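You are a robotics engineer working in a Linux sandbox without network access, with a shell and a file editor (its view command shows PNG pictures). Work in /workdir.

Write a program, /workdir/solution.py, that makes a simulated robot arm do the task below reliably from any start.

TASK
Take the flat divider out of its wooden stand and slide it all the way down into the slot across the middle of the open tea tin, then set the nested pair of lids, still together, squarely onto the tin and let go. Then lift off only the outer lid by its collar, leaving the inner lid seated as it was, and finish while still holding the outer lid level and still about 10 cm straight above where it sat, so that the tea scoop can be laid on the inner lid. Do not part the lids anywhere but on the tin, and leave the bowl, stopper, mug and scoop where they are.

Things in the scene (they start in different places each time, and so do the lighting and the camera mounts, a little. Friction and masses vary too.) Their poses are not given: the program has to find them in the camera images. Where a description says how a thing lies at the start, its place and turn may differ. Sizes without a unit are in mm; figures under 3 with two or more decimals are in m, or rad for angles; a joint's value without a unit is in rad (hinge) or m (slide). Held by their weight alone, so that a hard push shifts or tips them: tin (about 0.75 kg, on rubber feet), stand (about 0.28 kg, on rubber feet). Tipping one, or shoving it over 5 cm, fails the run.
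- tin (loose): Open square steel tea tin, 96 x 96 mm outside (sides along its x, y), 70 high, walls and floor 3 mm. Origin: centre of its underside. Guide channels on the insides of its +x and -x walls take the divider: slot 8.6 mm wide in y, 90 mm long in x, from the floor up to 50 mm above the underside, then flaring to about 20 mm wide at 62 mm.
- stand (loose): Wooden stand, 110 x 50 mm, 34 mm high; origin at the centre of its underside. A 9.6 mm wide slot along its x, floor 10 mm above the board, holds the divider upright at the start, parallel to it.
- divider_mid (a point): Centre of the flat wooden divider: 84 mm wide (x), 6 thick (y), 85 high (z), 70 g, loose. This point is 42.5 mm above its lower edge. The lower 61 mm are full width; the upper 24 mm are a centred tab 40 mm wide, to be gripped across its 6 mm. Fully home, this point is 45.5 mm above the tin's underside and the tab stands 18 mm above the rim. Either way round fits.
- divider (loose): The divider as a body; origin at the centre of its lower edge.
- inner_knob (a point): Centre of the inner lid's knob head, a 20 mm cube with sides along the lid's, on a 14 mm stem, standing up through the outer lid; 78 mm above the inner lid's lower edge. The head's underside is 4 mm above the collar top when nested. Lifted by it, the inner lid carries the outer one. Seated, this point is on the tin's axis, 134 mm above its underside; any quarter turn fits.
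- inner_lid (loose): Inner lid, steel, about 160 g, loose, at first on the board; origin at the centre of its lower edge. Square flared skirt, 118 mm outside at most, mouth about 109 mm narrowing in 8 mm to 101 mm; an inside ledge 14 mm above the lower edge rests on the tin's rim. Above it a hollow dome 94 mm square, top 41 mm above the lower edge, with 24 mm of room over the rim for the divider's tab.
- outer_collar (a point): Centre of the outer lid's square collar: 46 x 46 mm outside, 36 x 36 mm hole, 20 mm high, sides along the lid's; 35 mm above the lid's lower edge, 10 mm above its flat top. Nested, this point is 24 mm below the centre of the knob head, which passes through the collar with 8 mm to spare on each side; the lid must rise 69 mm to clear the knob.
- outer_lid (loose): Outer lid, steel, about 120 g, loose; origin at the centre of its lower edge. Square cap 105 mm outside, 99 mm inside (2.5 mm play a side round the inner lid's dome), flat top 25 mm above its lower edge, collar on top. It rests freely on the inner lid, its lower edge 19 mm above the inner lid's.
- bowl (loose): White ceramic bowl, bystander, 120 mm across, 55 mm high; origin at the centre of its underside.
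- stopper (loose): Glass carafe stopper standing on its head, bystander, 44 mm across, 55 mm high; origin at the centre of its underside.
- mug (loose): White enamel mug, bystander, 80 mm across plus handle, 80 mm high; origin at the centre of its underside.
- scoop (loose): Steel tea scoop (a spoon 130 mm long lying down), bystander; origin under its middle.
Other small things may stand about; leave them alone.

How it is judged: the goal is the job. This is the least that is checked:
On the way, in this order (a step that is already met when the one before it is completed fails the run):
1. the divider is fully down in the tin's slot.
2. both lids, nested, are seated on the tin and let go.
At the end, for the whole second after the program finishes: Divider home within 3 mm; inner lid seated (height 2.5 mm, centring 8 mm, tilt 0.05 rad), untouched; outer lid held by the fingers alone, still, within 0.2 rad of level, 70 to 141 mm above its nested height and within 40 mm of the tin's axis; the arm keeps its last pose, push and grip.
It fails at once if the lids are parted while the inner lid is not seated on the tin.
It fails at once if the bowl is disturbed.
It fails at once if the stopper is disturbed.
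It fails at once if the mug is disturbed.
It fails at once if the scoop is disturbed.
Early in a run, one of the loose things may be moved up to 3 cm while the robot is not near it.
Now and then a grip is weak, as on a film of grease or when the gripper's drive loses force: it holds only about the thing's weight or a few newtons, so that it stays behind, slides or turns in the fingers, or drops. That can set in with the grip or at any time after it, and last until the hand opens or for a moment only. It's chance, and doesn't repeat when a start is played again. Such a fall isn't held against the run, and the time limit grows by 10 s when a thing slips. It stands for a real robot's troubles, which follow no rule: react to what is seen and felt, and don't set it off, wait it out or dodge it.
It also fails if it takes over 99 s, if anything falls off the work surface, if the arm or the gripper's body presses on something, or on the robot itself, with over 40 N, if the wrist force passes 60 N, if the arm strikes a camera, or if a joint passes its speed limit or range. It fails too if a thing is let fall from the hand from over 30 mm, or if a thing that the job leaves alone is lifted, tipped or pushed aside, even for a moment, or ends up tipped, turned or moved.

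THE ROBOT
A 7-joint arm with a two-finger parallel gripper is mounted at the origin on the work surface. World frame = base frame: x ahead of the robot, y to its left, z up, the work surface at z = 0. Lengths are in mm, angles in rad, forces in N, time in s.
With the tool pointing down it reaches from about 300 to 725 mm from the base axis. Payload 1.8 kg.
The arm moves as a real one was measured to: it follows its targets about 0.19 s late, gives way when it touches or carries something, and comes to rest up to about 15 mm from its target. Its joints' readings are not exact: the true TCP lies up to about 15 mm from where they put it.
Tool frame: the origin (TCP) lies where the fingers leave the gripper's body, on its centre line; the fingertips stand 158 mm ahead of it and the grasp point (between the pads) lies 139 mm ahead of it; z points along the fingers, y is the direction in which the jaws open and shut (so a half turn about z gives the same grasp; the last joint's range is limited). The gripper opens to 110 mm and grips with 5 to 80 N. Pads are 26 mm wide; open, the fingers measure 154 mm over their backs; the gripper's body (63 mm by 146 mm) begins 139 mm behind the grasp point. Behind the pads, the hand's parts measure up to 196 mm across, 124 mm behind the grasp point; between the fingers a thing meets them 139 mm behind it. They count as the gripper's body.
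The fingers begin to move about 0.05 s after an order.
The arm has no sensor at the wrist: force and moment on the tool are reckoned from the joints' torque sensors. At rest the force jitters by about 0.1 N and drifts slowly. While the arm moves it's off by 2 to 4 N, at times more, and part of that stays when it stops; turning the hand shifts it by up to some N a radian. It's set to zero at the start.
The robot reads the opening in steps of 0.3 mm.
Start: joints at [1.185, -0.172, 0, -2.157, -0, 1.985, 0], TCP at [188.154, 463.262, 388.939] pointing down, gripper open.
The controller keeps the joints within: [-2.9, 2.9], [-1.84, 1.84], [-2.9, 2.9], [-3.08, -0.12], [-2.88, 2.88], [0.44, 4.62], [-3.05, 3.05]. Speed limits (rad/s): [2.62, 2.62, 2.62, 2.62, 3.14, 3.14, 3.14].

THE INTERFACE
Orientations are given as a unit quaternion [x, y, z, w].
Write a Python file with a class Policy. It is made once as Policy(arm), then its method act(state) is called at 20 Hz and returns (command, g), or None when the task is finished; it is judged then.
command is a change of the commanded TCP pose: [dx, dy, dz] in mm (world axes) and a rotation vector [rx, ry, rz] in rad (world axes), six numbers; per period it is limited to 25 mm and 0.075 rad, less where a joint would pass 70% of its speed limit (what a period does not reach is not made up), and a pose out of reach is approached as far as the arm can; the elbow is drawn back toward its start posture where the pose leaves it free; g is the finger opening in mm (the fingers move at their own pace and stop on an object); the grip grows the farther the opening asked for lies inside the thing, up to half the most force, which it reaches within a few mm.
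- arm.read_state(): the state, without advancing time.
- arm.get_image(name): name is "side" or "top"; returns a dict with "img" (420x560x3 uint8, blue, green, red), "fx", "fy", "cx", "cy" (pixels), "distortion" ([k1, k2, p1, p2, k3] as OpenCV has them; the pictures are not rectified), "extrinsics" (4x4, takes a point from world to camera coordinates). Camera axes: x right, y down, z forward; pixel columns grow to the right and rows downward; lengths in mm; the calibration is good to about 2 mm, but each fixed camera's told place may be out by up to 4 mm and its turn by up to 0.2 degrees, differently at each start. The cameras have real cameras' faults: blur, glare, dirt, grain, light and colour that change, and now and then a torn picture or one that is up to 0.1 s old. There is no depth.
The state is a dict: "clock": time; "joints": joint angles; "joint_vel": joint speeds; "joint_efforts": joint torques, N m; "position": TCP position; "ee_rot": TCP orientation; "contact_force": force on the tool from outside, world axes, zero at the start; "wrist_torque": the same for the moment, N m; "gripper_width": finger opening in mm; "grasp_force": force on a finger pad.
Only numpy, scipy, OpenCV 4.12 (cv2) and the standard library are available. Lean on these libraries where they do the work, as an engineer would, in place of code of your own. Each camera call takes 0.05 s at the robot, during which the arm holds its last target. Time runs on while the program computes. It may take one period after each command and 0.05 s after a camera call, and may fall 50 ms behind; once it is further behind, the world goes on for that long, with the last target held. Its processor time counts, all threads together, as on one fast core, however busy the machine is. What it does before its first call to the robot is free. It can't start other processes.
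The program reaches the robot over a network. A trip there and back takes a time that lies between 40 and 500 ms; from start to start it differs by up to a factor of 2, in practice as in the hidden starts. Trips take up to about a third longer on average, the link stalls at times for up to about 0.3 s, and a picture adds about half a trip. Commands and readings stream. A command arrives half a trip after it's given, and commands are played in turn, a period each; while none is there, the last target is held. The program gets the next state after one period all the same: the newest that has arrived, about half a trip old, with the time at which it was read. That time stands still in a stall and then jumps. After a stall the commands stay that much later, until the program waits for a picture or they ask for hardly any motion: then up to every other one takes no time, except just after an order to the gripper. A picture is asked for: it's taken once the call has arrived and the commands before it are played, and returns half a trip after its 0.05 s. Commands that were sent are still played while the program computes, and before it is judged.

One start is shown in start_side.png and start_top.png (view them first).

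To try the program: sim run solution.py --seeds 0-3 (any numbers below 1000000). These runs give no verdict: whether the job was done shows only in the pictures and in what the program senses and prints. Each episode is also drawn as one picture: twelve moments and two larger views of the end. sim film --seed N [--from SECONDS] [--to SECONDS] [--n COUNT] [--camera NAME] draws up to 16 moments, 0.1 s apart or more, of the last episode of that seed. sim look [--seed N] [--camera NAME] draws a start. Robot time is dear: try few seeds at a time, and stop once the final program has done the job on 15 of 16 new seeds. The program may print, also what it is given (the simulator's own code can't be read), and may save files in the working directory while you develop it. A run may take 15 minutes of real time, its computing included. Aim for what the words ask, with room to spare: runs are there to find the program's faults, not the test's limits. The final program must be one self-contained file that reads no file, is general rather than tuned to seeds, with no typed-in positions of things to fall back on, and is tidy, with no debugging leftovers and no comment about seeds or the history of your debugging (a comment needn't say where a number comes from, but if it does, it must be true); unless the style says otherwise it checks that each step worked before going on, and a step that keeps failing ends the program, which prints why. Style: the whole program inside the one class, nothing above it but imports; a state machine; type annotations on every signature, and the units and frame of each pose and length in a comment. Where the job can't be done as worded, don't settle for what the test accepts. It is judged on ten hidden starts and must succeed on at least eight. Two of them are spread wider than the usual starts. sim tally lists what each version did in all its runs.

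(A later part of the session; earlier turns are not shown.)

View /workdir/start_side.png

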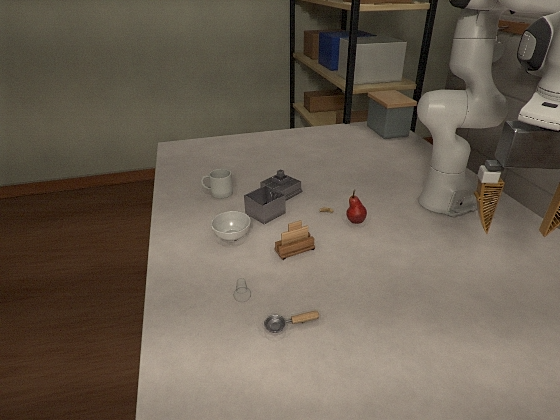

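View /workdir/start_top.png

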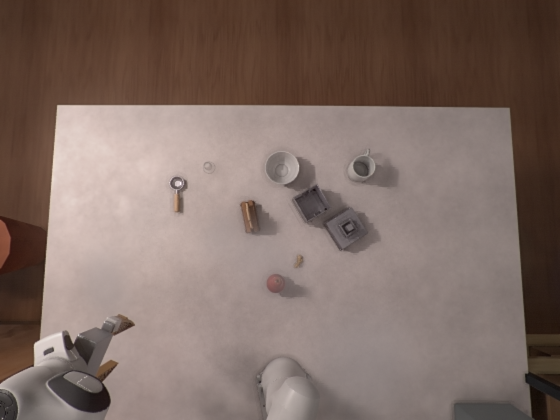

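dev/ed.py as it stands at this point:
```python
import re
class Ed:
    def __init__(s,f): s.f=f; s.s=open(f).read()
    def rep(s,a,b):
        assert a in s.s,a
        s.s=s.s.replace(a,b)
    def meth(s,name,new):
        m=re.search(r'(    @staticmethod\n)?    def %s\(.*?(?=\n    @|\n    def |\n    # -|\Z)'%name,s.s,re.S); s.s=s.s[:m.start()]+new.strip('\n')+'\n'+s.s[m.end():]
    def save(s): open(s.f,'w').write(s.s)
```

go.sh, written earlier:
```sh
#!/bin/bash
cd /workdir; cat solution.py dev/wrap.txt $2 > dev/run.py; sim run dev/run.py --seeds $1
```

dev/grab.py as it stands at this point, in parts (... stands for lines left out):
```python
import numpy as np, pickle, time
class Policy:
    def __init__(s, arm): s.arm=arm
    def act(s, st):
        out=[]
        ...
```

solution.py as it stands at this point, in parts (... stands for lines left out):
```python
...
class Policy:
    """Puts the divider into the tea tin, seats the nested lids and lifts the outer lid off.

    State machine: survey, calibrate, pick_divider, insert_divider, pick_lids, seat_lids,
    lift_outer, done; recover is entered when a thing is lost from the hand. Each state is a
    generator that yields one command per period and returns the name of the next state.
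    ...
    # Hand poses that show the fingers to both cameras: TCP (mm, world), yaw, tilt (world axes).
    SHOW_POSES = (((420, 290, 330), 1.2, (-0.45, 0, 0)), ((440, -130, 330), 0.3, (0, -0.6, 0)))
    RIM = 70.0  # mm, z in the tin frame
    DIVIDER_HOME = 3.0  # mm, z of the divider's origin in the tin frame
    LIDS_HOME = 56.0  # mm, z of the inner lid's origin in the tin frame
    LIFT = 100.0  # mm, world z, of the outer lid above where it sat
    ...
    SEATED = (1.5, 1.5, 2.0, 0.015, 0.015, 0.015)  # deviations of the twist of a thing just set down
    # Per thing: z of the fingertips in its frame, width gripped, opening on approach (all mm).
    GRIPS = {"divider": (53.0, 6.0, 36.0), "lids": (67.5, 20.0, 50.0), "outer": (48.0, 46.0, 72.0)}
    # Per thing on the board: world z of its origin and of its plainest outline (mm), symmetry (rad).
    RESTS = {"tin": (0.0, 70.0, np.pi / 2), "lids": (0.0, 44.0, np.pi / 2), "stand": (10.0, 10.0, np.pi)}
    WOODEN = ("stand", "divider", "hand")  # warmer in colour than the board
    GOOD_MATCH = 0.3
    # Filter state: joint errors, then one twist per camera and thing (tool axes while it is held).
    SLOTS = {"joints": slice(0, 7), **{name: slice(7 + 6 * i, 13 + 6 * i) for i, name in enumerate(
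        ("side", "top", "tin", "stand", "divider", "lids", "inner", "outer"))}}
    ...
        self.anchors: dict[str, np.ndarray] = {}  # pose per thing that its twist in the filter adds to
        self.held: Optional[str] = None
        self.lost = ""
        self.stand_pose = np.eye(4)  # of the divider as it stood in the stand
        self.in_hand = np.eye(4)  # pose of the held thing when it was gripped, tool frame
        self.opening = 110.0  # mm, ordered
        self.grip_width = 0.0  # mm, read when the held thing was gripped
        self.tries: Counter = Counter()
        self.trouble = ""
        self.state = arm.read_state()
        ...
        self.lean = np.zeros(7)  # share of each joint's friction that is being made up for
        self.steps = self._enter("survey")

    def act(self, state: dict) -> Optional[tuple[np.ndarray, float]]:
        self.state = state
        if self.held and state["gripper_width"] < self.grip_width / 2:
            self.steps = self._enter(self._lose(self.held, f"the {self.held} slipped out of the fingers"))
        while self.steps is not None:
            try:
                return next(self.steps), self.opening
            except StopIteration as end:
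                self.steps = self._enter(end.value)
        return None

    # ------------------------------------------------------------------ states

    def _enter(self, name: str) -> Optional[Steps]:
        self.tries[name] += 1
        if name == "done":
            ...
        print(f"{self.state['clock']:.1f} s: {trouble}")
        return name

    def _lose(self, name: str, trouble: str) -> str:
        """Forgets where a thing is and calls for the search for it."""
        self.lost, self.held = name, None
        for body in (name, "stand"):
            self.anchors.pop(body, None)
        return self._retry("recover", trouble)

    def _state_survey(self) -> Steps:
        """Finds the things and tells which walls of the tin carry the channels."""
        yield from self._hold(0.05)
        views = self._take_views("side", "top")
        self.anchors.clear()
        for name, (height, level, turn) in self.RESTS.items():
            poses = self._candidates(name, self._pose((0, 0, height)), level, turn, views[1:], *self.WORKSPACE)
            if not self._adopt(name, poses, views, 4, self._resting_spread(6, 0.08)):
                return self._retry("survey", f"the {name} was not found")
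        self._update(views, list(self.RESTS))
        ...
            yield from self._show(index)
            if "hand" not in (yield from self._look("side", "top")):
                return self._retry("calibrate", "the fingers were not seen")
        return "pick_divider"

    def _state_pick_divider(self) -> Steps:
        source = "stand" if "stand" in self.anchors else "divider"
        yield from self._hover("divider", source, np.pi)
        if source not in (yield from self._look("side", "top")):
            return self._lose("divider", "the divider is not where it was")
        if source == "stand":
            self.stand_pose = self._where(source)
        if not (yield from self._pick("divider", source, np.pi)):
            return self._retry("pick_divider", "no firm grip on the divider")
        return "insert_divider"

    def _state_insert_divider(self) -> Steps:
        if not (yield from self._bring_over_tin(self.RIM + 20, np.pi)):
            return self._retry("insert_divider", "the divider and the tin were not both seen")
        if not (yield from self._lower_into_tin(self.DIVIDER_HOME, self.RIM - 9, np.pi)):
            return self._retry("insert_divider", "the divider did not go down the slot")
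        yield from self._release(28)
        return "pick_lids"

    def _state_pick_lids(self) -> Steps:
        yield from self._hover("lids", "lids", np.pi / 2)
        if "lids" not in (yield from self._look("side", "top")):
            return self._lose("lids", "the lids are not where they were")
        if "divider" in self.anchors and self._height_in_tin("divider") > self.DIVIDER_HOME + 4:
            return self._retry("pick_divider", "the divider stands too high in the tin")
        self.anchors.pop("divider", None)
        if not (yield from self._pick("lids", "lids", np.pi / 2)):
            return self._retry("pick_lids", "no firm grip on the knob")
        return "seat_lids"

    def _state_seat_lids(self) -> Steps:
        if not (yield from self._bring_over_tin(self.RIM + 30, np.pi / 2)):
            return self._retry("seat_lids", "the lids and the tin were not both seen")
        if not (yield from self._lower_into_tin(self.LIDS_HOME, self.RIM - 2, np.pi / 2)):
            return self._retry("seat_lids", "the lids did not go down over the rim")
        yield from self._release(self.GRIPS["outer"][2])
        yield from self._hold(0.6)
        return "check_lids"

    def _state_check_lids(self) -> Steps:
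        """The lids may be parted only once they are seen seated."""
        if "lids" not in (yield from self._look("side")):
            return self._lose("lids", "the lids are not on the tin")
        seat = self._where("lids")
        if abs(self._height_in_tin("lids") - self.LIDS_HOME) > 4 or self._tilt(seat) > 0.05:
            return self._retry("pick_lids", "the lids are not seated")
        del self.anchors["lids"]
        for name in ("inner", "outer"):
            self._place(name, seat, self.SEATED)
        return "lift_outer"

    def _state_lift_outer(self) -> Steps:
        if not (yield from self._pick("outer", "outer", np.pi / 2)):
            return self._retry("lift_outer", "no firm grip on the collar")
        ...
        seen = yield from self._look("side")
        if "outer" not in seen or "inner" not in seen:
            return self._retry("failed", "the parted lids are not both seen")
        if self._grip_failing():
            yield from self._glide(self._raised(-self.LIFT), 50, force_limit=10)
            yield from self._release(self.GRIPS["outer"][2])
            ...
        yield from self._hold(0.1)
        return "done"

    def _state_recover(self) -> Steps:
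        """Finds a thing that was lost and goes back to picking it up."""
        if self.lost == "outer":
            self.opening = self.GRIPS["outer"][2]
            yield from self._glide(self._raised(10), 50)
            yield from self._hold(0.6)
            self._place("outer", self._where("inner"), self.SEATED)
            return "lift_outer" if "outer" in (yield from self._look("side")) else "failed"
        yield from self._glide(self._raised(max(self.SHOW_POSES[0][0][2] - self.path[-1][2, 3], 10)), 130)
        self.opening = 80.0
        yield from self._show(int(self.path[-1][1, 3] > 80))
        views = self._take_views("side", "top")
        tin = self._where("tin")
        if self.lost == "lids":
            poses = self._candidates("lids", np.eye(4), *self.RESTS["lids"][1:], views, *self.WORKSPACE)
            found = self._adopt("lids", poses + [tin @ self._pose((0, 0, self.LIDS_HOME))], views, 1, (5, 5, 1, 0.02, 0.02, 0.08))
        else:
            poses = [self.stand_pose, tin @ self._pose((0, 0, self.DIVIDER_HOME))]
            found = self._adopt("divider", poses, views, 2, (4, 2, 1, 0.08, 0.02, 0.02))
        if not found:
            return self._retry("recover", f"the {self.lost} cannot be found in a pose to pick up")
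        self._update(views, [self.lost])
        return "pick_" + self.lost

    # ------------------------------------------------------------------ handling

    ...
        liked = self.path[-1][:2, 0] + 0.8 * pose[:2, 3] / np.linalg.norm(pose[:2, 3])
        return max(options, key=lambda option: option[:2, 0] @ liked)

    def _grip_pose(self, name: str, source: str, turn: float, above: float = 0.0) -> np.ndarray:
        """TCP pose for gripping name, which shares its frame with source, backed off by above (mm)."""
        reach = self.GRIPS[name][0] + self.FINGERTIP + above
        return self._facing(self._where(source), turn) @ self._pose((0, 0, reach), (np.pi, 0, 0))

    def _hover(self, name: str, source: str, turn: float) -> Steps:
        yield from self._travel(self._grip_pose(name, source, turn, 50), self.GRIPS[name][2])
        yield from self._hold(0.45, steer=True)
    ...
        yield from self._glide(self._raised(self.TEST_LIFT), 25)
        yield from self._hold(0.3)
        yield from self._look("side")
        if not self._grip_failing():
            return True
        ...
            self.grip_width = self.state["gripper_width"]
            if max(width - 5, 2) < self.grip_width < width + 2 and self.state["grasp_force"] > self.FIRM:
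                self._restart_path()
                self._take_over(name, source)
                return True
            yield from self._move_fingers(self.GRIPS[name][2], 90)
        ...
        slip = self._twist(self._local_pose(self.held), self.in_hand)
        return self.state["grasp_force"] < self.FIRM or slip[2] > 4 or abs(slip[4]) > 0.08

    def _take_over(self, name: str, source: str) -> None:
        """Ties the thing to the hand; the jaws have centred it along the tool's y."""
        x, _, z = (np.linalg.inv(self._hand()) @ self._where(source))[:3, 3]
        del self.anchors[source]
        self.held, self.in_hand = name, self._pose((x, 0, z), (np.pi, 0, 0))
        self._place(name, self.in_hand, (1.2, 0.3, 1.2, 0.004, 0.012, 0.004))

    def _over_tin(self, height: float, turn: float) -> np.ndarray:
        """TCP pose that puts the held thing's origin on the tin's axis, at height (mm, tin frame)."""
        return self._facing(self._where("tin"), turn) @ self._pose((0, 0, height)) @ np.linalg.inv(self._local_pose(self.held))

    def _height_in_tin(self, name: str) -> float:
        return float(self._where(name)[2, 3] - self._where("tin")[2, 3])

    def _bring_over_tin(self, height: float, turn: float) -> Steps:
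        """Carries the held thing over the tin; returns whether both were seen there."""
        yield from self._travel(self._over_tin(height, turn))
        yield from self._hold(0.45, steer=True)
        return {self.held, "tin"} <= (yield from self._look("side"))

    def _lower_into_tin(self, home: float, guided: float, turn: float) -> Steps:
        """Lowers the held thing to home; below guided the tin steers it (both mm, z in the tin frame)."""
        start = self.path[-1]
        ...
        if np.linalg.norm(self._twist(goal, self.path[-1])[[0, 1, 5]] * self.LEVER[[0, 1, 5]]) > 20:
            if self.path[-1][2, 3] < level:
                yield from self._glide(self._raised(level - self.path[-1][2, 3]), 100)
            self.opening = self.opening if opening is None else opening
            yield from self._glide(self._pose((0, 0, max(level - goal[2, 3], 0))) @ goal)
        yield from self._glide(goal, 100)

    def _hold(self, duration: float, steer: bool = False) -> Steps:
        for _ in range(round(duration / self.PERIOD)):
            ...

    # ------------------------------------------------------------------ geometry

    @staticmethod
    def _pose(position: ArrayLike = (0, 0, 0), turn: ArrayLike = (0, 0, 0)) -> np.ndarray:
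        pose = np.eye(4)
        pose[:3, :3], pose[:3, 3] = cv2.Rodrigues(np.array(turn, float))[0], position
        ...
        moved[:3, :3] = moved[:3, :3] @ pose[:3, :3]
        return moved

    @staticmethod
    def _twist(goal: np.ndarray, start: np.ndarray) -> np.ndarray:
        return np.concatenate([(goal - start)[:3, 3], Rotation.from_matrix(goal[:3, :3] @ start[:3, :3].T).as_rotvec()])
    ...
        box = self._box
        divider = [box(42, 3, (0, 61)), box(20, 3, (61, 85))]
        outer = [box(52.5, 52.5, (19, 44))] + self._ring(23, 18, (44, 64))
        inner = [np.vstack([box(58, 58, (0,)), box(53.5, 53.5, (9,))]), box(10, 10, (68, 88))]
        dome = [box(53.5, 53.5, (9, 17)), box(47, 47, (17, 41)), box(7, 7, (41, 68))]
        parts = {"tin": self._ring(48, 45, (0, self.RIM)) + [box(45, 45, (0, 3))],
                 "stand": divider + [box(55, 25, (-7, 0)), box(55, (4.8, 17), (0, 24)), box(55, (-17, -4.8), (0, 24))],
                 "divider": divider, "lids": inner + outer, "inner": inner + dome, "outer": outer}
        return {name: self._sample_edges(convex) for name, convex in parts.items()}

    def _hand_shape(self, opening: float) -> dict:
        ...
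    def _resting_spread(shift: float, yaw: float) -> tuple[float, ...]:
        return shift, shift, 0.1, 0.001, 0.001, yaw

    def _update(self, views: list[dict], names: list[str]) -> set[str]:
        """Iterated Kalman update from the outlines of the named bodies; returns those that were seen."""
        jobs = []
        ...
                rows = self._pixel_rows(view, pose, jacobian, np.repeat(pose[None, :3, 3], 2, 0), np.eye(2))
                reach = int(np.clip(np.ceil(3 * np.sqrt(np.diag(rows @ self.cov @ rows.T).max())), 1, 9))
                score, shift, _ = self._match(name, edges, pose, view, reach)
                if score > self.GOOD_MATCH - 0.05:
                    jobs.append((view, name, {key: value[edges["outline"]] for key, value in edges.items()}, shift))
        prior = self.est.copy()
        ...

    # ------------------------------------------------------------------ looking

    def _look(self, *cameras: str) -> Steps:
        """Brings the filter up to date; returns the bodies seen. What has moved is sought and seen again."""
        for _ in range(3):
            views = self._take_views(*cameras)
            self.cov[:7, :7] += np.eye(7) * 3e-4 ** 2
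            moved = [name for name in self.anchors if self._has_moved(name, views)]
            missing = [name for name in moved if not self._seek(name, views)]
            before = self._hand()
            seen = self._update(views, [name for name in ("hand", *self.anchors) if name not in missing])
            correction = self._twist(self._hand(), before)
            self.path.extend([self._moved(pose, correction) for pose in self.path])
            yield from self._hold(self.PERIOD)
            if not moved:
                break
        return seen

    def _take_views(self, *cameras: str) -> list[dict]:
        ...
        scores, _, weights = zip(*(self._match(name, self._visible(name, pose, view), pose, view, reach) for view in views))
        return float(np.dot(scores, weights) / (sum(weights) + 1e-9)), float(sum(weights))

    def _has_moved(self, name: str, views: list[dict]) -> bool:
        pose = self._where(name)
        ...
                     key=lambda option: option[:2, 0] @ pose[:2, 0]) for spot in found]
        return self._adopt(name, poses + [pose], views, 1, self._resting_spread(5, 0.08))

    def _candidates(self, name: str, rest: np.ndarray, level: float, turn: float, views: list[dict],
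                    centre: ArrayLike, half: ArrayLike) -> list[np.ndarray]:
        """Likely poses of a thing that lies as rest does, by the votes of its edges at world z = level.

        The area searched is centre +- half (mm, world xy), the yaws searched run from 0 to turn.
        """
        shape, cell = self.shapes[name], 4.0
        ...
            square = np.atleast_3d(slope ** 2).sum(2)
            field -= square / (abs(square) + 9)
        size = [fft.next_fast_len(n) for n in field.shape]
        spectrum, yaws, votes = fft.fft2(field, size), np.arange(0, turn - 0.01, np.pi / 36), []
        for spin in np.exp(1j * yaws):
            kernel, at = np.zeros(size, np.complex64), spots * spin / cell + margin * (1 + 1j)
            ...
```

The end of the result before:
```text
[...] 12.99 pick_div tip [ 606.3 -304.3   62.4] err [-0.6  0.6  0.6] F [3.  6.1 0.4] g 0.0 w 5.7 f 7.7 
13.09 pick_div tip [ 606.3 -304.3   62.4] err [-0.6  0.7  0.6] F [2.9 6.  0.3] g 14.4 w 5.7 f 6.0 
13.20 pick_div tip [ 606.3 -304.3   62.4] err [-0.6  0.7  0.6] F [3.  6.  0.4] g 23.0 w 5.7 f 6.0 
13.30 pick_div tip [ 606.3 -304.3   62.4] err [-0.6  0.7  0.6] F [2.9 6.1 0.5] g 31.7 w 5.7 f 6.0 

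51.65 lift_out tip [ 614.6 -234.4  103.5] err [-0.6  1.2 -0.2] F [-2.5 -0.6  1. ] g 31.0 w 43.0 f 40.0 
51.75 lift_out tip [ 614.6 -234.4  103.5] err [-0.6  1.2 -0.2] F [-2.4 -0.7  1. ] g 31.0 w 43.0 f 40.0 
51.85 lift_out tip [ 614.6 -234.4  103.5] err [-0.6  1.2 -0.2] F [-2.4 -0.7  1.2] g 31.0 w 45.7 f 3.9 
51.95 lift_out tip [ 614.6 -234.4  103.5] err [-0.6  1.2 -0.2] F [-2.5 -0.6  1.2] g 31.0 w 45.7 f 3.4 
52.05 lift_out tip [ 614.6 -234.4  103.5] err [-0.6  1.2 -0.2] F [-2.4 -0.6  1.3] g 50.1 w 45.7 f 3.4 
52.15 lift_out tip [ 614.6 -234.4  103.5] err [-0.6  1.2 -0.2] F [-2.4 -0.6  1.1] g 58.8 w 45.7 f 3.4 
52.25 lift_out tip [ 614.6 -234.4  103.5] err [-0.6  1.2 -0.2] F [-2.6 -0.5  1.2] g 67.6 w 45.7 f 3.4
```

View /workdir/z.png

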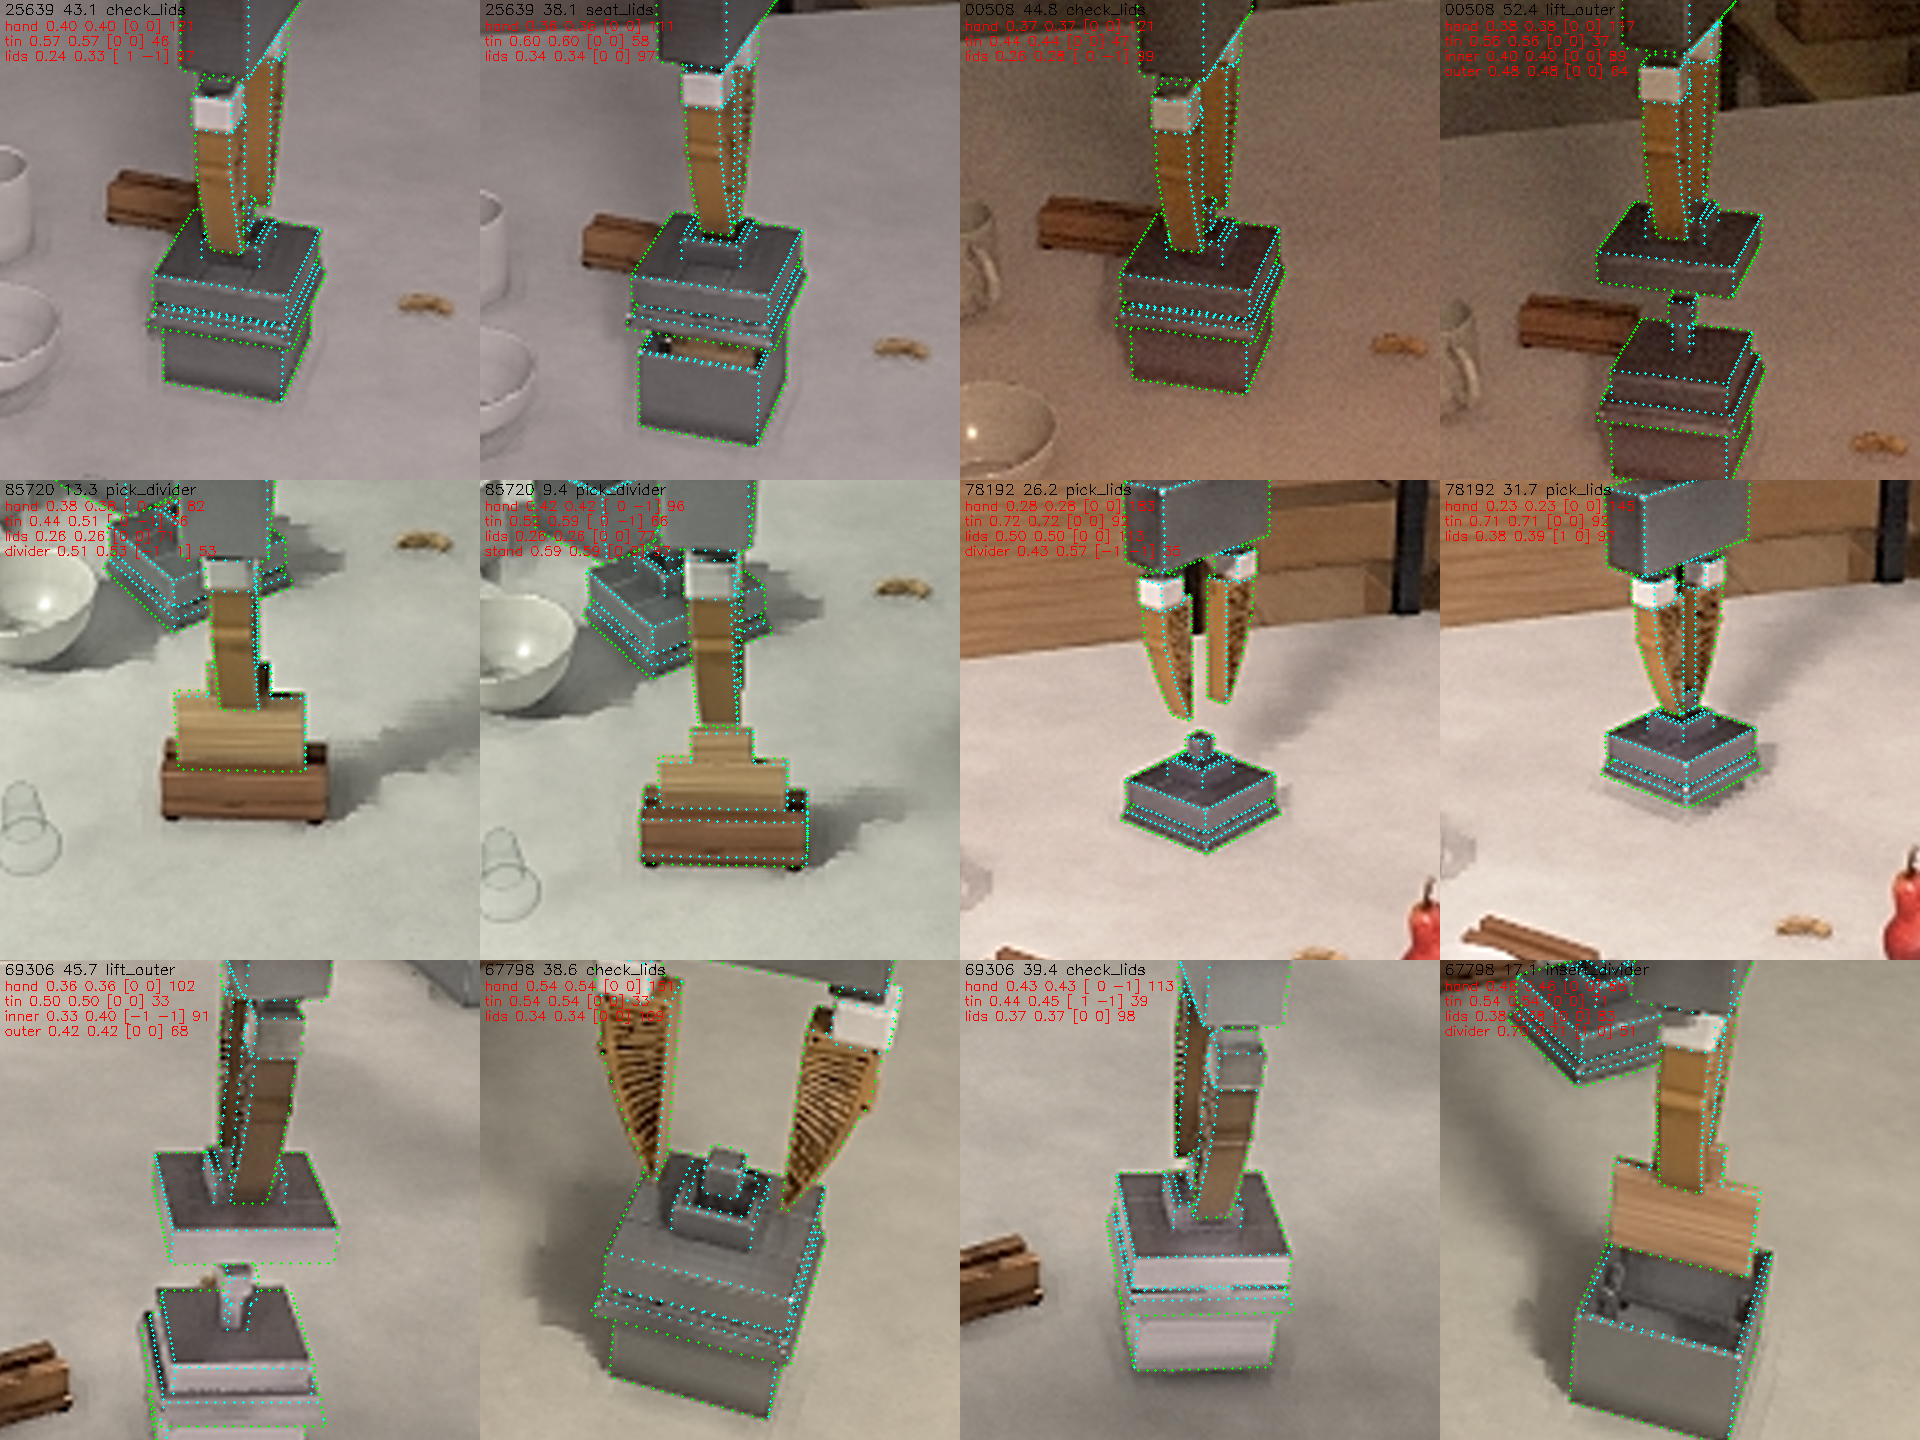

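```bash
cd /workdir/dev; python3 - <<'E'
from ed import *
e=Ed('../solution.py')
e.meth('act','''
    def act(self, state: dict) -> Optional[tuple[np.ndarray, float]]:
        self.state = state
        if self.held and state["grasp_force"] < 1 and state["gripper_width"] < self.opening + 1.2:
            self.steps = self._enter(self._lose(self.held, f"the {self.held} slipped out of the fingers"))
        elif self.held and self.lifting and state["grasp_force"] < self.FIRM:
            self.steps = self._enter(self._retry("put_back", f"the grip on the {self.held} has weakened"))
        while self.steps is not None:
            try:
                return next(self.steps), self.opening
            except StopIteration as end:
                self.steps = self._enter(end.value)
        return None
''')
e.rep("        self.grip_width = 0.0  # mm, read when the held thing was gripped\n","")
e.rep("        self.stand_pose = np.eye(4)  # of the divider as it stood in the stand\n","")
e.rep("        self.in_hand = np.eye(4)  # pose of the held thing when it was gripped, tool frame\n",
"""        self.in_hand = np.eye(4)  # pose of the held thing when it was gripped, tool frame
        self.taken_from = np.eye(4)  # pose of the held thing when it was gripped
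        self.lifting = False  # whether the held thing is still straight above that place
""")
e.meth('_lose','''
    def _lose(self, name: str, trouble: str) -> str:
        """Forgets where a thing is and calls for the search for it."""
        self.lost, self.held = name, None
        self.anchors.pop(name, None)
        return self._retry("recover", trouble)
''')
e.meth('_state_pick_divider','''
    def _state_pick_divider(self) -> Steps:
        source = "divider" if "divider" in self.anchors else "stand"
        yield from self._hover("divider", source)
        if source not in (yield from self._look("side", "top")):
            return self._lose("divider", "the divider is not where it was")
        if not (yield from self._grip("divider", source)):
            return self._retry("pick_divider", "no firm grip on the divider")
        self.shapes["stand"] = self.shapes["empty stand"]
        if not (yield from self._test_lift()):
            return self._retry("put_back", "the divider slides in the fingers")
        return "insert_divider"
''')
e.meth('_state_insert_divider','''
    def _state_insert_divider(self) -> Steps:
        if not (yield from self._bring_over_tin(self.RIM + 20)):
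            return self._retry("insert_divider", "the divider and the tin were not both seen")
        if not (yield from self._lower_into_tin(self.RIM - 9)):
            return self._retry("insert_divider", "the divider did not go down the slot")
        yield from self._release(self._seat("divider"), 28)
        return "pick_lids"
''')
e.meth('_state_pick_lids','''
    def _state_pick_lids(self) -> Steps:
        yield from self._hover("lids", "lids")
        if "lids" not in (yield from self._look("side", "top")):
            return self._lose("lids", "the lids are not where they were")
        if "divider" in self.anchors and not self._is_seated("divider"):
            return self._retry("pick_divider", "the divider is not home")
        self.anchors.pop("divider", None)
        if not (yield from self._grip("lids", "lids")):
            return self._retry("pick_lids", "no firm grip on the knob")
        if not (yield from self._test_lift()):
            return self._retry("put_back", "the knob slides in the fingers")
        return "seat_lids"
''')
e.meth('_state_seat_lids','''
    def _state_seat_lids(self) -> Steps:
        if not (yield from self._bring_over_tin(self.RIM + 30)):
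            return self._retry("seat_lids", "the lids and the tin were not both seen")
        if not (yield from self._lower_into_tin(self.RIM - 2)):
            return self._retry("seat_lids", "the lids did not go down over the rim")
        yield from self._release(self._seat("lids"), self.GRIPS["outer"][2])
        return "check_lids"
''')
e.meth('_state_check_lids','''
    def _state_check_lids(self) -> Steps:
        """The lids may be parted only once they are seen to sit on the tin by themselves."""
        yield from self._hold(0.6)
        if "lids" not in (yield from self._look("side")):
            return self._lose("lids", "the lids are not on the tin")
        if not self._is_seated("lids"):
            return self._retry("pick_lids", "the lids are not seated")
        for name in ("inner", "outer"):
            self._place(name, self._seat("lids"), self.SEATED)
        del self.anchors["lids"]
        return "pick_outer"
''')
e.meth('_state_lift_outer','''
    def _state_pick_outer(self) -> Steps:
        if not (yield from self._grip("outer", "outer")):
            return self._retry("pick_outer", "no firm grip on the collar")
        if not (yield from self._test_lift()):
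            return self._retry("put_back", "the collar slides in the fingers")
        return "lift_outer"

    def _state_lift_outer(self) -> Steps:
        goal = self._facing(self._pose((0, 0, self.LIFT)) @ self._seat("inner"), "outer", self._where("outer")[:2, 0])
        goal[:2, 3] = self.taken_from[:2, 3]
        yield from self._glide(goal @ np.linalg.inv(self.in_hand), 50)
        yield from self._hold(0.5)
        seen = yield from self._look("side")
        if "outer" not in seen or self._has_slid():
            return self._retry("put_back", "the outer lid has moved in the fingers")
        if "inner" not in seen or not self._is_seated("inner"):
            return self._retry("failed", "the inner lid is no longer seen seated")
        yield from self._hold(0.1)
        return "done"

    def _state_put_back(self) -> Steps:
        """Lowers a badly held thing to where it was taken from, to grip it anew."""
        name, self.lifting = self.held, False
        yield from self._glide(self.taken_from @ np.linalg.inv(self.in_hand), 45, force_limit=9)
        yield from self._hold(0.4)
        self._restart_path()
        yield from self._look("side")
        if name == "divider" and self._where(name)[2, 3] > self.taken_from[2, 3] + 15:
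            return self._retry("insert_divider", "the divider missed the stand's slot and stays in the hand")
        yield from self._release(self.taken_from, self.GRIPS[name][2])
        yield from self._hold(0.3)
        yield from self._look("side")
        return "pick_" + name
''')
e.meth('_state_recover','''
    def _state_recover(self) -> Steps:
        """Finds a thing that was lost and takes the job up where that leaves it."""
        name = self.lost
        if name == "outer":
            self.opening = self.GRIPS[name][2]
            yield from self._glide(self._raised(10), 50)
            yield from self._hold(0.6)
            self._place(name, self._seat("inner"), self.SEATED)
            return "pick_outer" if name in (yield from self._look("side")) else "failed"
        yield from self._glide(self._raised(max(self.SHOW_POSES[0][0][2] - self.path[-1][2, 3], 10)), 130)
        self.opening = 80.0
        yield from self._show(int(self.path[-1][1, 3] > 80))
        views = self._take_views("side", "top")
        poses = [self._where("tin") @ self._pose((0, 0, self.HOMES[name]))]
        if name == "lids":
            poses += self._candidates(name, np.eye(4), self.RESTS[name][1], views, *self.WORKSPACE)
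        else:
            poses += [self._where("stand")]
        if not self._adopt(name, poses, views, 2, (4, 4, 1, 0.03, 0.03, 0.05)):
            return self._retry("recover", f"the {name} cannot be found in a pose to pick up")
        self._update(views, [name])
        return "pick_" + name
''')
e.meth('_facing','''
    def _facing(self, pose: np.ndarray, name: str, heading: Optional[np.ndarray] = None) -> np.ndarray:
        """Of the poses in which a thing looks the same, the one whose x is nearest heading (world xy).

        The default heading is one that suits the wrist.
        """
        if heading is None:
            heading = self.path[-1][:2, 0] + 0.8 * pose[:2, 3] / np.linalg.norm(pose[:2, 3])
        options = [pose @ self._pose(turn=(0, 0, angle)) for angle in np.arange(0, 6.2, self._symmetry(name))]
        return max(options, key=lambda option: option[:2, 0] @ heading)

    @staticmethod
    def _symmetry(name: str) -> float:
        return np.pi if name in ("stand", "divider") else np.pi / 2
''')
e.meth('_grip_pose','''
    def _grip_pose(self, name: str, source: str, above: float = 0.0) -> np.ndarray:
        """TCP pose for gripping name, which shares its frame with source, backed off by above (mm)."""
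        pose = self._facing(self._where(source), name)
        if self._tilt(pose) < 0.08:
            pose = self._level(pose, pose[2, 3])
        return pose @ self._pose((0, 0, self.GRIPS[name][0] + self.FINGERTIP + above), (np.pi, 0, 0))
''')
e.meth('_hover','''
    def _hover(self, name: str, source: str) -> Steps:
        yield from self._travel(self._grip_pose(name, source, 50), self.GRIPS[name][2])
        yield from self._hold(0.45, steer=True)
''')
e.meth('_pick','''
    def _test_lift(self) -> Steps:
        """Lifts the held thing a little; returns whether it is seen to have come along."""
        yield from self._glide(self._raised(self.TEST_LIFT), 25)
        yield from self._hold(0.3)
        yield from self._look("side")
        return not self._has_slid()
''')
e.meth('_grip','''
    def _grip(self, name: str, source: str) -> Steps:
        """Goes down round the thing and closes on it; returns whether it is firmly between the pads."""
        _, width, self.opening = self.GRIPS[name]
        start, goal = self.path[-1], self._grip_pose(name, source)
        depth = (np.linalg.inv(start) @ goal)[2, 3]
        above = goal @ self._pose((0, 0, -depth))
        if np.linalg.norm(self._twist(above, start) * self.LEVER) > 8:
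            yield from self._glide(above)
        if (yield from self._glide(goal, 55, force_limit=10)):
            yield from self._settle((2.0, 1.2, 1.5))
            yield from self._move_fingers(width - 15, 90)
            yield from self._hold(0.55)
            if max(width - 5, 2) < self.state["gripper_width"] < width + 2 and self.state["grasp_force"] > self.FIRM:
                self._take_over(name, source)
                return True
            yield from self._move_fingers(self.GRIPS[name][2], 90)
        yield from self._glide(above, 80)
        return False
''')
e.meth('_grip_failing','''
    def _has_slid(self) -> bool:
        slip = self._twist(self._local_pose(self.held), self.in_hand)
        return slip[2] > 4 or abs(slip[4]) > 0.08
''')
e.meth('_take_over','''
    def _take_over(self, name: str, source: str) -> None:
        """Ties the thing to the hand. The jaws have squared it and centred it along the tool's y.

        Its other errors in the hand are those of its resting pose less those of the hand, so that
        seeing it in the hand calibrates the arm further.
        """
        frames = self._chain(self.state["joints"] + self.est[:7])
        pose, link = self._body(source, self.state["joints"])
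        link[:, :7] -= self._jacobian(frames, pose[:3, 3])
        link = np.diag([1, 0, 1, 0, 1, 0]) @ np.kron(np.eye(2), frames[7, :3, :3].T) @ link
        shared, own = link @ self.cov, link @ self.cov @ link.T
        local = np.linalg.inv(frames[7]) @ pose
        pitch = np.arctan2(-local[0, 2], -local[2, 2])
        self.in_hand = self._pose((local[0, 3], 0, local[2, 3]), (0, pitch, 0)) @ self._pose(turn=(np.pi, 0, 0))
        self.held, self.lifting, self.taken_from, slot = name, True, frames[7] @ self.in_hand, self.SLOTS[name]
        self._place(name, self.in_hand, (0.6, 0.3, 0.5, 0.004, 0.006, 0.004))
        shared[:, slot] = own + self.cov[slot, slot]
        self.cov[slot], self.cov[:, slot] = shared, shared.T
        self._restart_path()
''')
e.meth('_over_tin','''
    def _over_tin(self, height: float) -> np.ndarray:
        """TCP pose that puts the held thing's origin on the tin's axis, at height (mm, tin frame)."""
        return self._facing(self._where("tin"), self.held) @ self._pose((0, 0, height)) @ np.linalg.inv(self._local_pose(self.held))
''')
e.rep('''    def _bring_over_tin''','''    def _seat(self, name: str) -> np.ndarray:
        """Pose of the thing, put level at its home height in the tin."""
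        return self._level(self._where(name), self._where("tin")[2, 3] + self.HOMES[name])

    def _is_seated(self, name: str) -> bool:
        offset = (np.linalg.inv(self._where("tin")) @ self._where(name))[:3, 3] - (0, 0, self.HOMES[name])
        return np.linalg.norm(offset[:2]) < 9 and abs(offset[2]) < 5 and self._tilt(self._where(name)) < 0.08

    def _bring_over_tin''')
e.rep("_bring_over_tin(self, height: float, turn: float)","_bring_over_tin(self, height: float)");e.rep("self._over_tin(height, turn)","self._over_tin(height)")
e.meth('_lower_into_tin','''
    def _lower_into_tin(self, guided: float) -> Steps:
        """Lowers the held thing home; below guided (mm, z in the tin frame) it is pushed harder."""
        start, home = self.path[-1], self.HOMES[self.held]
        yield from self._glide(self._over_tin(self.RIM + 7), 45)
        yield from self._settle((1.0, 1.5, 4.0))
        rest, end = self.state["contact_force"][2], self._over_tin(home)[2, 3]
        while (left := self.path[-1][2, 3] - end) > -4:
            height = self._height_in_tin(self.held)
            if self.state["contact_force"][2] - rest > (8 if height > guided else 16):
                break
            speed = 45 if 12 < left < 45 and height < guided else 22
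            yield self._servo(self._raised(-speed * self.PERIOD), steer=height > self.RIM + 1)
        else:
            yield from self._hold(0.55)
        self._restart_path()
        if self._height_in_tin(self.held) < home + 4.5:
            return True
        yield from self._glide(self._raised(start[2, 3] - self.path[-1][2, 3]), 50)
        return False
''')
e.meth('_release','''
    def _release(self, pose: np.ndarray, opening: float) -> Steps:
        """Takes the load off the arm and lets go of the held thing, which is expected to rest at pose."""
        self._place(self.held, pose, self.SEATED)
        self.held, self.lean[:] = None, 0
        yield from self._hold(0.15)
        yield from self._move_fingers(opening, 70)
''')
e.rep('''            self.opening = self.opening if opening is None else opening
''','''            self.lifting, self.opening = False, opening or self.opening
''')
e.rep('''        yield from self._glide(goal, 100)
''','''        self.lifting = False
        yield from self._glide(goal, 100)
''')
e.rep('''    @staticmethod
    def _tilt''','''    def _level(self, pose: np.ndarray, height: float) -> np.ndarray:
        """The pose without its tilt, at a height (mm, world z)."""
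        return self._pose((*pose[:2, 3], height), (0, 0, np.arctan2(pose[1, 0], pose[0, 0])))

    @staticmethod
    def _tilt''')
i=e.s.index("    DIVIDER_HOME =");j=e.s.index("    LIFT =")
e.s=e.s[:i]+'    HOMES = {"divider": 3.0, "lids": 56.0, "inner": 56.0}  # mm, z of the origins in the tin frame\n'+e.s[j:]
e.rep('''plainest outline (mm), symmetry (rad).
    RESTS = {"tin": (0.0, 70.0, np.pi / 2), "lids": (0.0, 44.0, np.pi / 2), "stand": (10.0, 10.0, np.pi)}''','''plainest outline (mm).
    RESTS = {"tin": (0.0, 70.0), "lids": (0.0, 44.0), "stand": (10.0, 10.0)}''')
e.rep("(height, level, turn) in","(height, level) in");e.rep("level, turn, views[1:]","level, views[1:]")
e.rep("level: float, turn: float, views","level: float, views")
e.rep(", the yaws searched run from 0 to turn.",".")
e.rep("np.arange(0, turn - 0.01, np.pi / 36)","np.arange(0, self._symmetry(name) - 0.01, np.pi / 36)")
e.rep("    GOOD_MATCH = 0.3\n","    GOOD_MATCH, FAIR_MATCH = 0.28, 0.18  # scores that find a thing anew, and that confirm it where it was\n")
e.rep("self.GOOD_MATCH - 0.05","self.FAIR_MATCH + 0.02")
i=e.s.index("        inner = [np.vstack");j=e.s.index("        return {name: self._sample")
e.s=e.s[:i]+'''        inner = [np.vstack([box(58, 58, (0,)), box(53.5, 53.5, (9,))]), box(53.5, 53.5, (9, 17)),
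                 box(47, 47, (17, 41)), box(7, 7, (41, 68)), box(10, 10, (68, 88))]
        stand = [box(55, 25, (-7, 0)), box(55, (4.8, 17), (0, 24)), box(55, (-17, -4.8), (0, 24))]
        parts = {"tin": self._ring(48, 45, (0, self.RIM)) + [box(45, 45, (0, 3))], "stand": stand + divider,
                 "empty stand": stand, "divider": divider, "lids": inner + outer, "inner": inner, "outer": outer}
'''+e.s[j:]
e.meth('_look','''
    def _look(self, *cameras: str) -> Steps:
        """Brings the filter up to date; returns the bodies seen. What has moved is looked at again."""
        for _ in range(3):
            views = self._take_views(*cameras)
            self.cov[:7, :7] += np.eye(7) * 3e-4 ** 2
            before, findings = self._hand(), {name: self._check(name, views) for name in self.anchors}
            seen = self._update(views, ["hand"] + [name for name in findings if findings[name] != "missing"])
            correction = self._twist(self._hand(), before)
            self.path.extend([self._moved(pose, correction) for pose in self.path])
            yield from self._hold(self.PERIOD)
            if "moved" not in findings.values():
                break
        return seen
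''')
e.meth('_has_moved','''
    def _check(self, name: str, views: list[dict]) -> str:
        """Tells whether a thing is "there", has "moved" (it is then started afresh) or is "missing"."""
        pose = self._where(name)
        here, support = self._rate(name, pose, views, 0)
        if support < 30 or (here > 0.35 and self._rate(name, pose, views, 3)[0] < here + 0.05):
            return "there"
        near = self._rate(name, pose, views, 1)[0]
        if self._adopt(name, *self._whereabouts(name, views), views, near + 0.05):
            return "moved"
        if near > here + 0.05:
            self.cov[self.SLOTS[name], self.SLOTS[name]] += np.diag([1.5, 1.5, 0, 0, 0, 0.01]) ** 2 * (name != self.held)
        return "there" if near > self.FAIR_MATCH else "missing"
''')
e.meth('_adopt','''
    def _adopt(self, name: str, poses: list[np.ndarray], reach: int, spread: ArrayLike, views: list[dict],
               to_beat: float = 0.0) -> bool:
        """Starts the thing afresh at the best matching of the poses, if that one is good enough."""
        ratings = [self._rate(name, pose, views, reach) for pose in poses]
        scores = [score * min(1, support / 30) for score, support in ratings]
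        if max(scores) < max(self.GOOD_MATCH, to_beat):
            return False
        parent = self._hand() if name == self.held else np.eye(4)
        self._place(name, np.linalg.inv(parent) @ poses[int(np.argmax(scores))], spread)
        return True
''')
e.rep("poses, views, 4, self._resting_spread(6, 0.08))","poses, 4, self._resting_spread(6, 0.08), views)")
e.rep("poses, views, 2, (4, 4, 1, 0.03, 0.03, 0.05))","poses, 2, (4, 4, 1, 0.03, 0.03, 0.05), views)")
e.meth('_seek','''
    def _whereabouts(self, name: str, views: list[dict]) -> tuple[list[np.ndarray], int, ArrayLike]:
        """Poses that a thing may have got to, the pixels to search round them, and their deviations."""
        pose = self._where(name)
        if name == self.held:
            pad = self._pose((0, 0, self.GRIPS[name][0] + 10))
            poses = [self._pose((0, 0, -sag)) @ pose @ pad @ self._pose(turn=(0, pitch, 0)) @ np.linalg.inv(pad)
                     for pitch in np.linspace(-0.5, 0.5, 9) for sag in (-20, 0, 20)]
            return poses, 4, (5, 0.3, 6, 0.004, 0.08, 0.004)
        if name not in self.RESTS or pose[2, 3] > 20:
            return [self._pose((0, 0, rise)) @ pose for rise in range(0, 50, 6)], 1, (2, 2, 4, 0.05, 0.05, 0.03)
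        height, level = self.RESTS[name]
        found = self._candidates(name, self._pose((0, 0, height)), level, views, pose[:2, 3], (50, 50))
        return [self._facing(spot, name, pose[:2, 0]) for spot in found], 1, self._resting_spread(5, 0.08)
''')
e.save()
e=Ed('wrap.txt')
i=e.s.index("    def _seek");j=e.s.index("    def _update")
e.s=e.s[:i]+'''    def _check(s, name, views):
        old=s._where(name); r=super()._check(name, views)
        if r!='there': print('   check',name,r,np.array(s._rate(name,old,views,0)),s._twist(s._where(name),old))
        return r
'''+e.s[j:]
e.rep("s,op","s,p,op");e.rep("(op)","(p,op)");e.rep("s._where('tin'),np.pi/2","s._where('tin'),'tin',s._where(s.held)[:2,0]")
e.rep("sorted(seen))","'' if {'hand',s.held,'tin'}<=seen else sorted(seen))")
e.rep("def __init__(s, arm):","def __init__(s, arm):")
e.save()
E
cat > inj1.txt <<'E'

B2=Policy
class Policy(B2):
    PLAN=[('seat_lids',1.7),('insert_divider',1.7)]
    def _state_calibrate(s):
        yield from super()._state_calibrate(); return 'pick_lids'
    def _state_seat_lids(s):
        if s.tries['recover']==0: return (yield from super()._state_seat_lids())
        yield from s._release(s._where('lids'),50) if False else ()
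        return 'pick_divider'
    def _state_recover(s):
        r=yield from super()._state_recover()
        print('   recover ->',r, s._where(s.lost)[:3].ravel() if s.lost in s.anchors else None)
        return 'pick_divider' if s.lost=='lids' else 'done'
    def _enter(s,n):
        s.t0=s.state['clock']; return super()._enter(n)
    def act(s,st):
        out=super().act(st)
        for n,t in s.PLAN:
            if out and s.cur==n and t<st['clock']-s.t0:
                s.inj=getattr(s,'inj',{});k=s.inj[n]=s.inj.get(n,0)+1
                if k<6: return out[0],s.GRIPS[s.held][1]+1.5
        return out
E
rm ../data/r_*; time ./go.sh 7-10 dev/inj1.txt
```

```text
seed 7: ran (33.47 s, 1.01 s of it while the program computed)
  peaks (forces smoothed over 0.04 s; joint_speed as a share of its limit): {'wrist_N': 3.34, 'joint_speed': 0.54}
  printed:
    0.0 >> survey
    0.7 >> calibrate
       check tin moved [  0.15 184.38] [-14.    -6.    -0.    -0.     0.    -0.02]
    7.3 >> pick_lids
       settle 1.44 [-1.15 -0.75 -0.2 ]
       inhand lids [-0.4   0.02  0.   -0.21 -0.27 -0.04] 
    14.9 >> seat_lids
    17.4 s: the lids slipped out of the fingers
    17.4 >> recover
       recover -> pick_lids [  0.34  -0.94  -0.03 617.27   0.94   0.34  -0.09 111.47   0.1   -0.     1.     3.33]
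    20.0 >> pick_divider
       settle 0.39 [1.48 0.08 1.23]
       check lids moved [ 0.22 83.45] [-18.   -38.    -3.95  -0.1    0.04  -0.  ]
       inhand divider [-0.22  0.03  0.35  0.05 -0.06 -0.11] 
       check lids moved [ 0.07 52.87] [-6.   -6.    0.   -0.    0.    0.01]
       inhand divider [-0.44  0.04  0.48  0.06 -0.04 -0.17] 
       check lids moved [ 0.08 53.68] [-6.   -6.    0.01 -0.    0.    0.01]
       inhand divider [-0.65  0.03  0.55  0.06 -0.01 -0.25] 
    27.1 >> insert_divider
    29.5 s: the divider slipped out of the fingers
    29.5 >> recover
    32.1 s: the divider cannot be found in a pose to pick up
       recover -> recover None
    32.1 >> done
    Done: divider home, inner lid seated, outer lid held above it.
    tag 50343
seed 8: ran (32.67 s, 0.86 s of it while the program computed)
  peaks (forces smoothed over 0.04 s; joint_speed as a share of its limit): {'wrist_N': 3.73, 'joint_speed': 0.48}
  printed:
    0.0 >> survey
    0.7 >> calibrate
       check tin moved [  0.22 171.93] [14.    2.    0.02 -0.   -0.    0.  ]
    7.4 >> pick_lids
       settle 0.54 [ 0.87 -0.84  1.13]
       inhand lids [-0.59  0.07 -0.14  0.28 -0.33 -0.03] 
    13.7 >> seat_lids
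    16.1 s: the lids slipped out of the fingers
    16.1 >> recover
       recover -> pick_lids [  0.74  -0.68  -0.   528.95   0.68   0.74  -0.   -96.01   0.     0.     1.     0.6 ]
    18.8 >> pick_divider
       settle 0.41 [0.71 0.48 1.02]
       inhand divider [-0.39  0.13 -0.44  0.14  0.06 -0.01] 
    25.9 >> insert_divider
    28.4 s: the divider slipped out of the fingers
    28.4 >> recover
    31.3 s: the divider cannot be found in a pose to pick up
       recover -> recover None
    31.3 >> done
    Done: divider home, inner lid seated, outer lid held above it.
    tag 88513
seed 9: ran (32.82 s, 0.92 s of it while the program computed)
  peaks (forces smoothed over 0.04 s; joint_speed as a share of its limit): {'wrist_N': 3.69, 'joint_speed': 0.56}
  printed:
    0.0 >> survey
    0.6 >> calibrate
       check tin moved [  0.17 185.6 ] [18.   10.    0.   -0.    0.    0.01]
    7.1 >> pick_lids
       settle 0.95 [-1.    0.01  0.7 ]
       inhand lids [-0.42  0.04 -0.04 -0.05 -0.02  0.05] 
    13.9 >> seat_lids
    16.4 s: the lids slipped out of the fingers
    16.4 >> recover
       recover -> pick_lids [  0.58  -0.82   0.02 464.9    0.82   0.58   0.02  55.97  -0.03   0.     1.     1.05]
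    19.0 >> pick_divider
       settle 1.81 [-1.01  0.41 -0.01]
       inhand divider [ 0.16  0.06  0.1   0.07 -0.07 -0.02] 
    26.6 >> insert_divider
    28.9 s: the divider slipped out of the fingers
    28.9 >> recover
    31.4 s: the divider cannot be found in a pose to pick up
       recover -> recover None
    31.4 >> done
    Done: divider home, inner lid seated, outer lid held above it.
    tag 46983
seed 10: ran (33.98 s, 0.86 s of it while the program computed)
  peaks (forces smoothed over 0.04 s; joint_speed as a share of its limit): {'wrist_N': 3.37, 'joint_speed': 0.53}
  printed:
    0.0 >> survey
    0.7 >> calibrate
       check tin moved [  0.02 177.26] [  6.   -22.     0.01  -0.    -0.    -0.02]
    7.5 >> pick_lids
       settle 1.60 [-1.54 -0.33 -0.24]
       inhand lids [ 0.46  0.13  0.06  0.15 -0.01  0.02] 
    15.1 >> seat_lids
    17.5 s: the lids slipped out of the fingers
    17.5 >> recover
       recover -> pick_lids [  0.43  -0.9   -0.06 441.81   0.9    0.43  -0.08 161.35   0.09  -0.02   1.     1.58]
    20.3 >> pick_divider
       settle 1.21 [-1.51 -0.27  0.19]
       inhand divider [-0.28  0.01  0.31  0.03 -0.13 -0.04] 
    27.4 >> insert_divider
    29.8 s: the divider slipped out of the fingers
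    29.8 >> recover
    32.6 s: the divider cannot be found in a pose to pick up
       recover -> recover None
    32.6 >> done
    Done: divider home, inner lid seated, outer lid held above it.
    tag 65965
seed 7 drawn, picture: /workdir/pics/film_27_7.png
seed 8 drawn, picture: /workdir/pics/film_27_8.png
seed 9 drawn, picture: /workdir/pics/film_27_9.png
seed 10 drawn, picture: /workdir/pics/film_27_10.png
4 run

real	2m17.008s
user	0m0.095s
sys	0m0.040s
```

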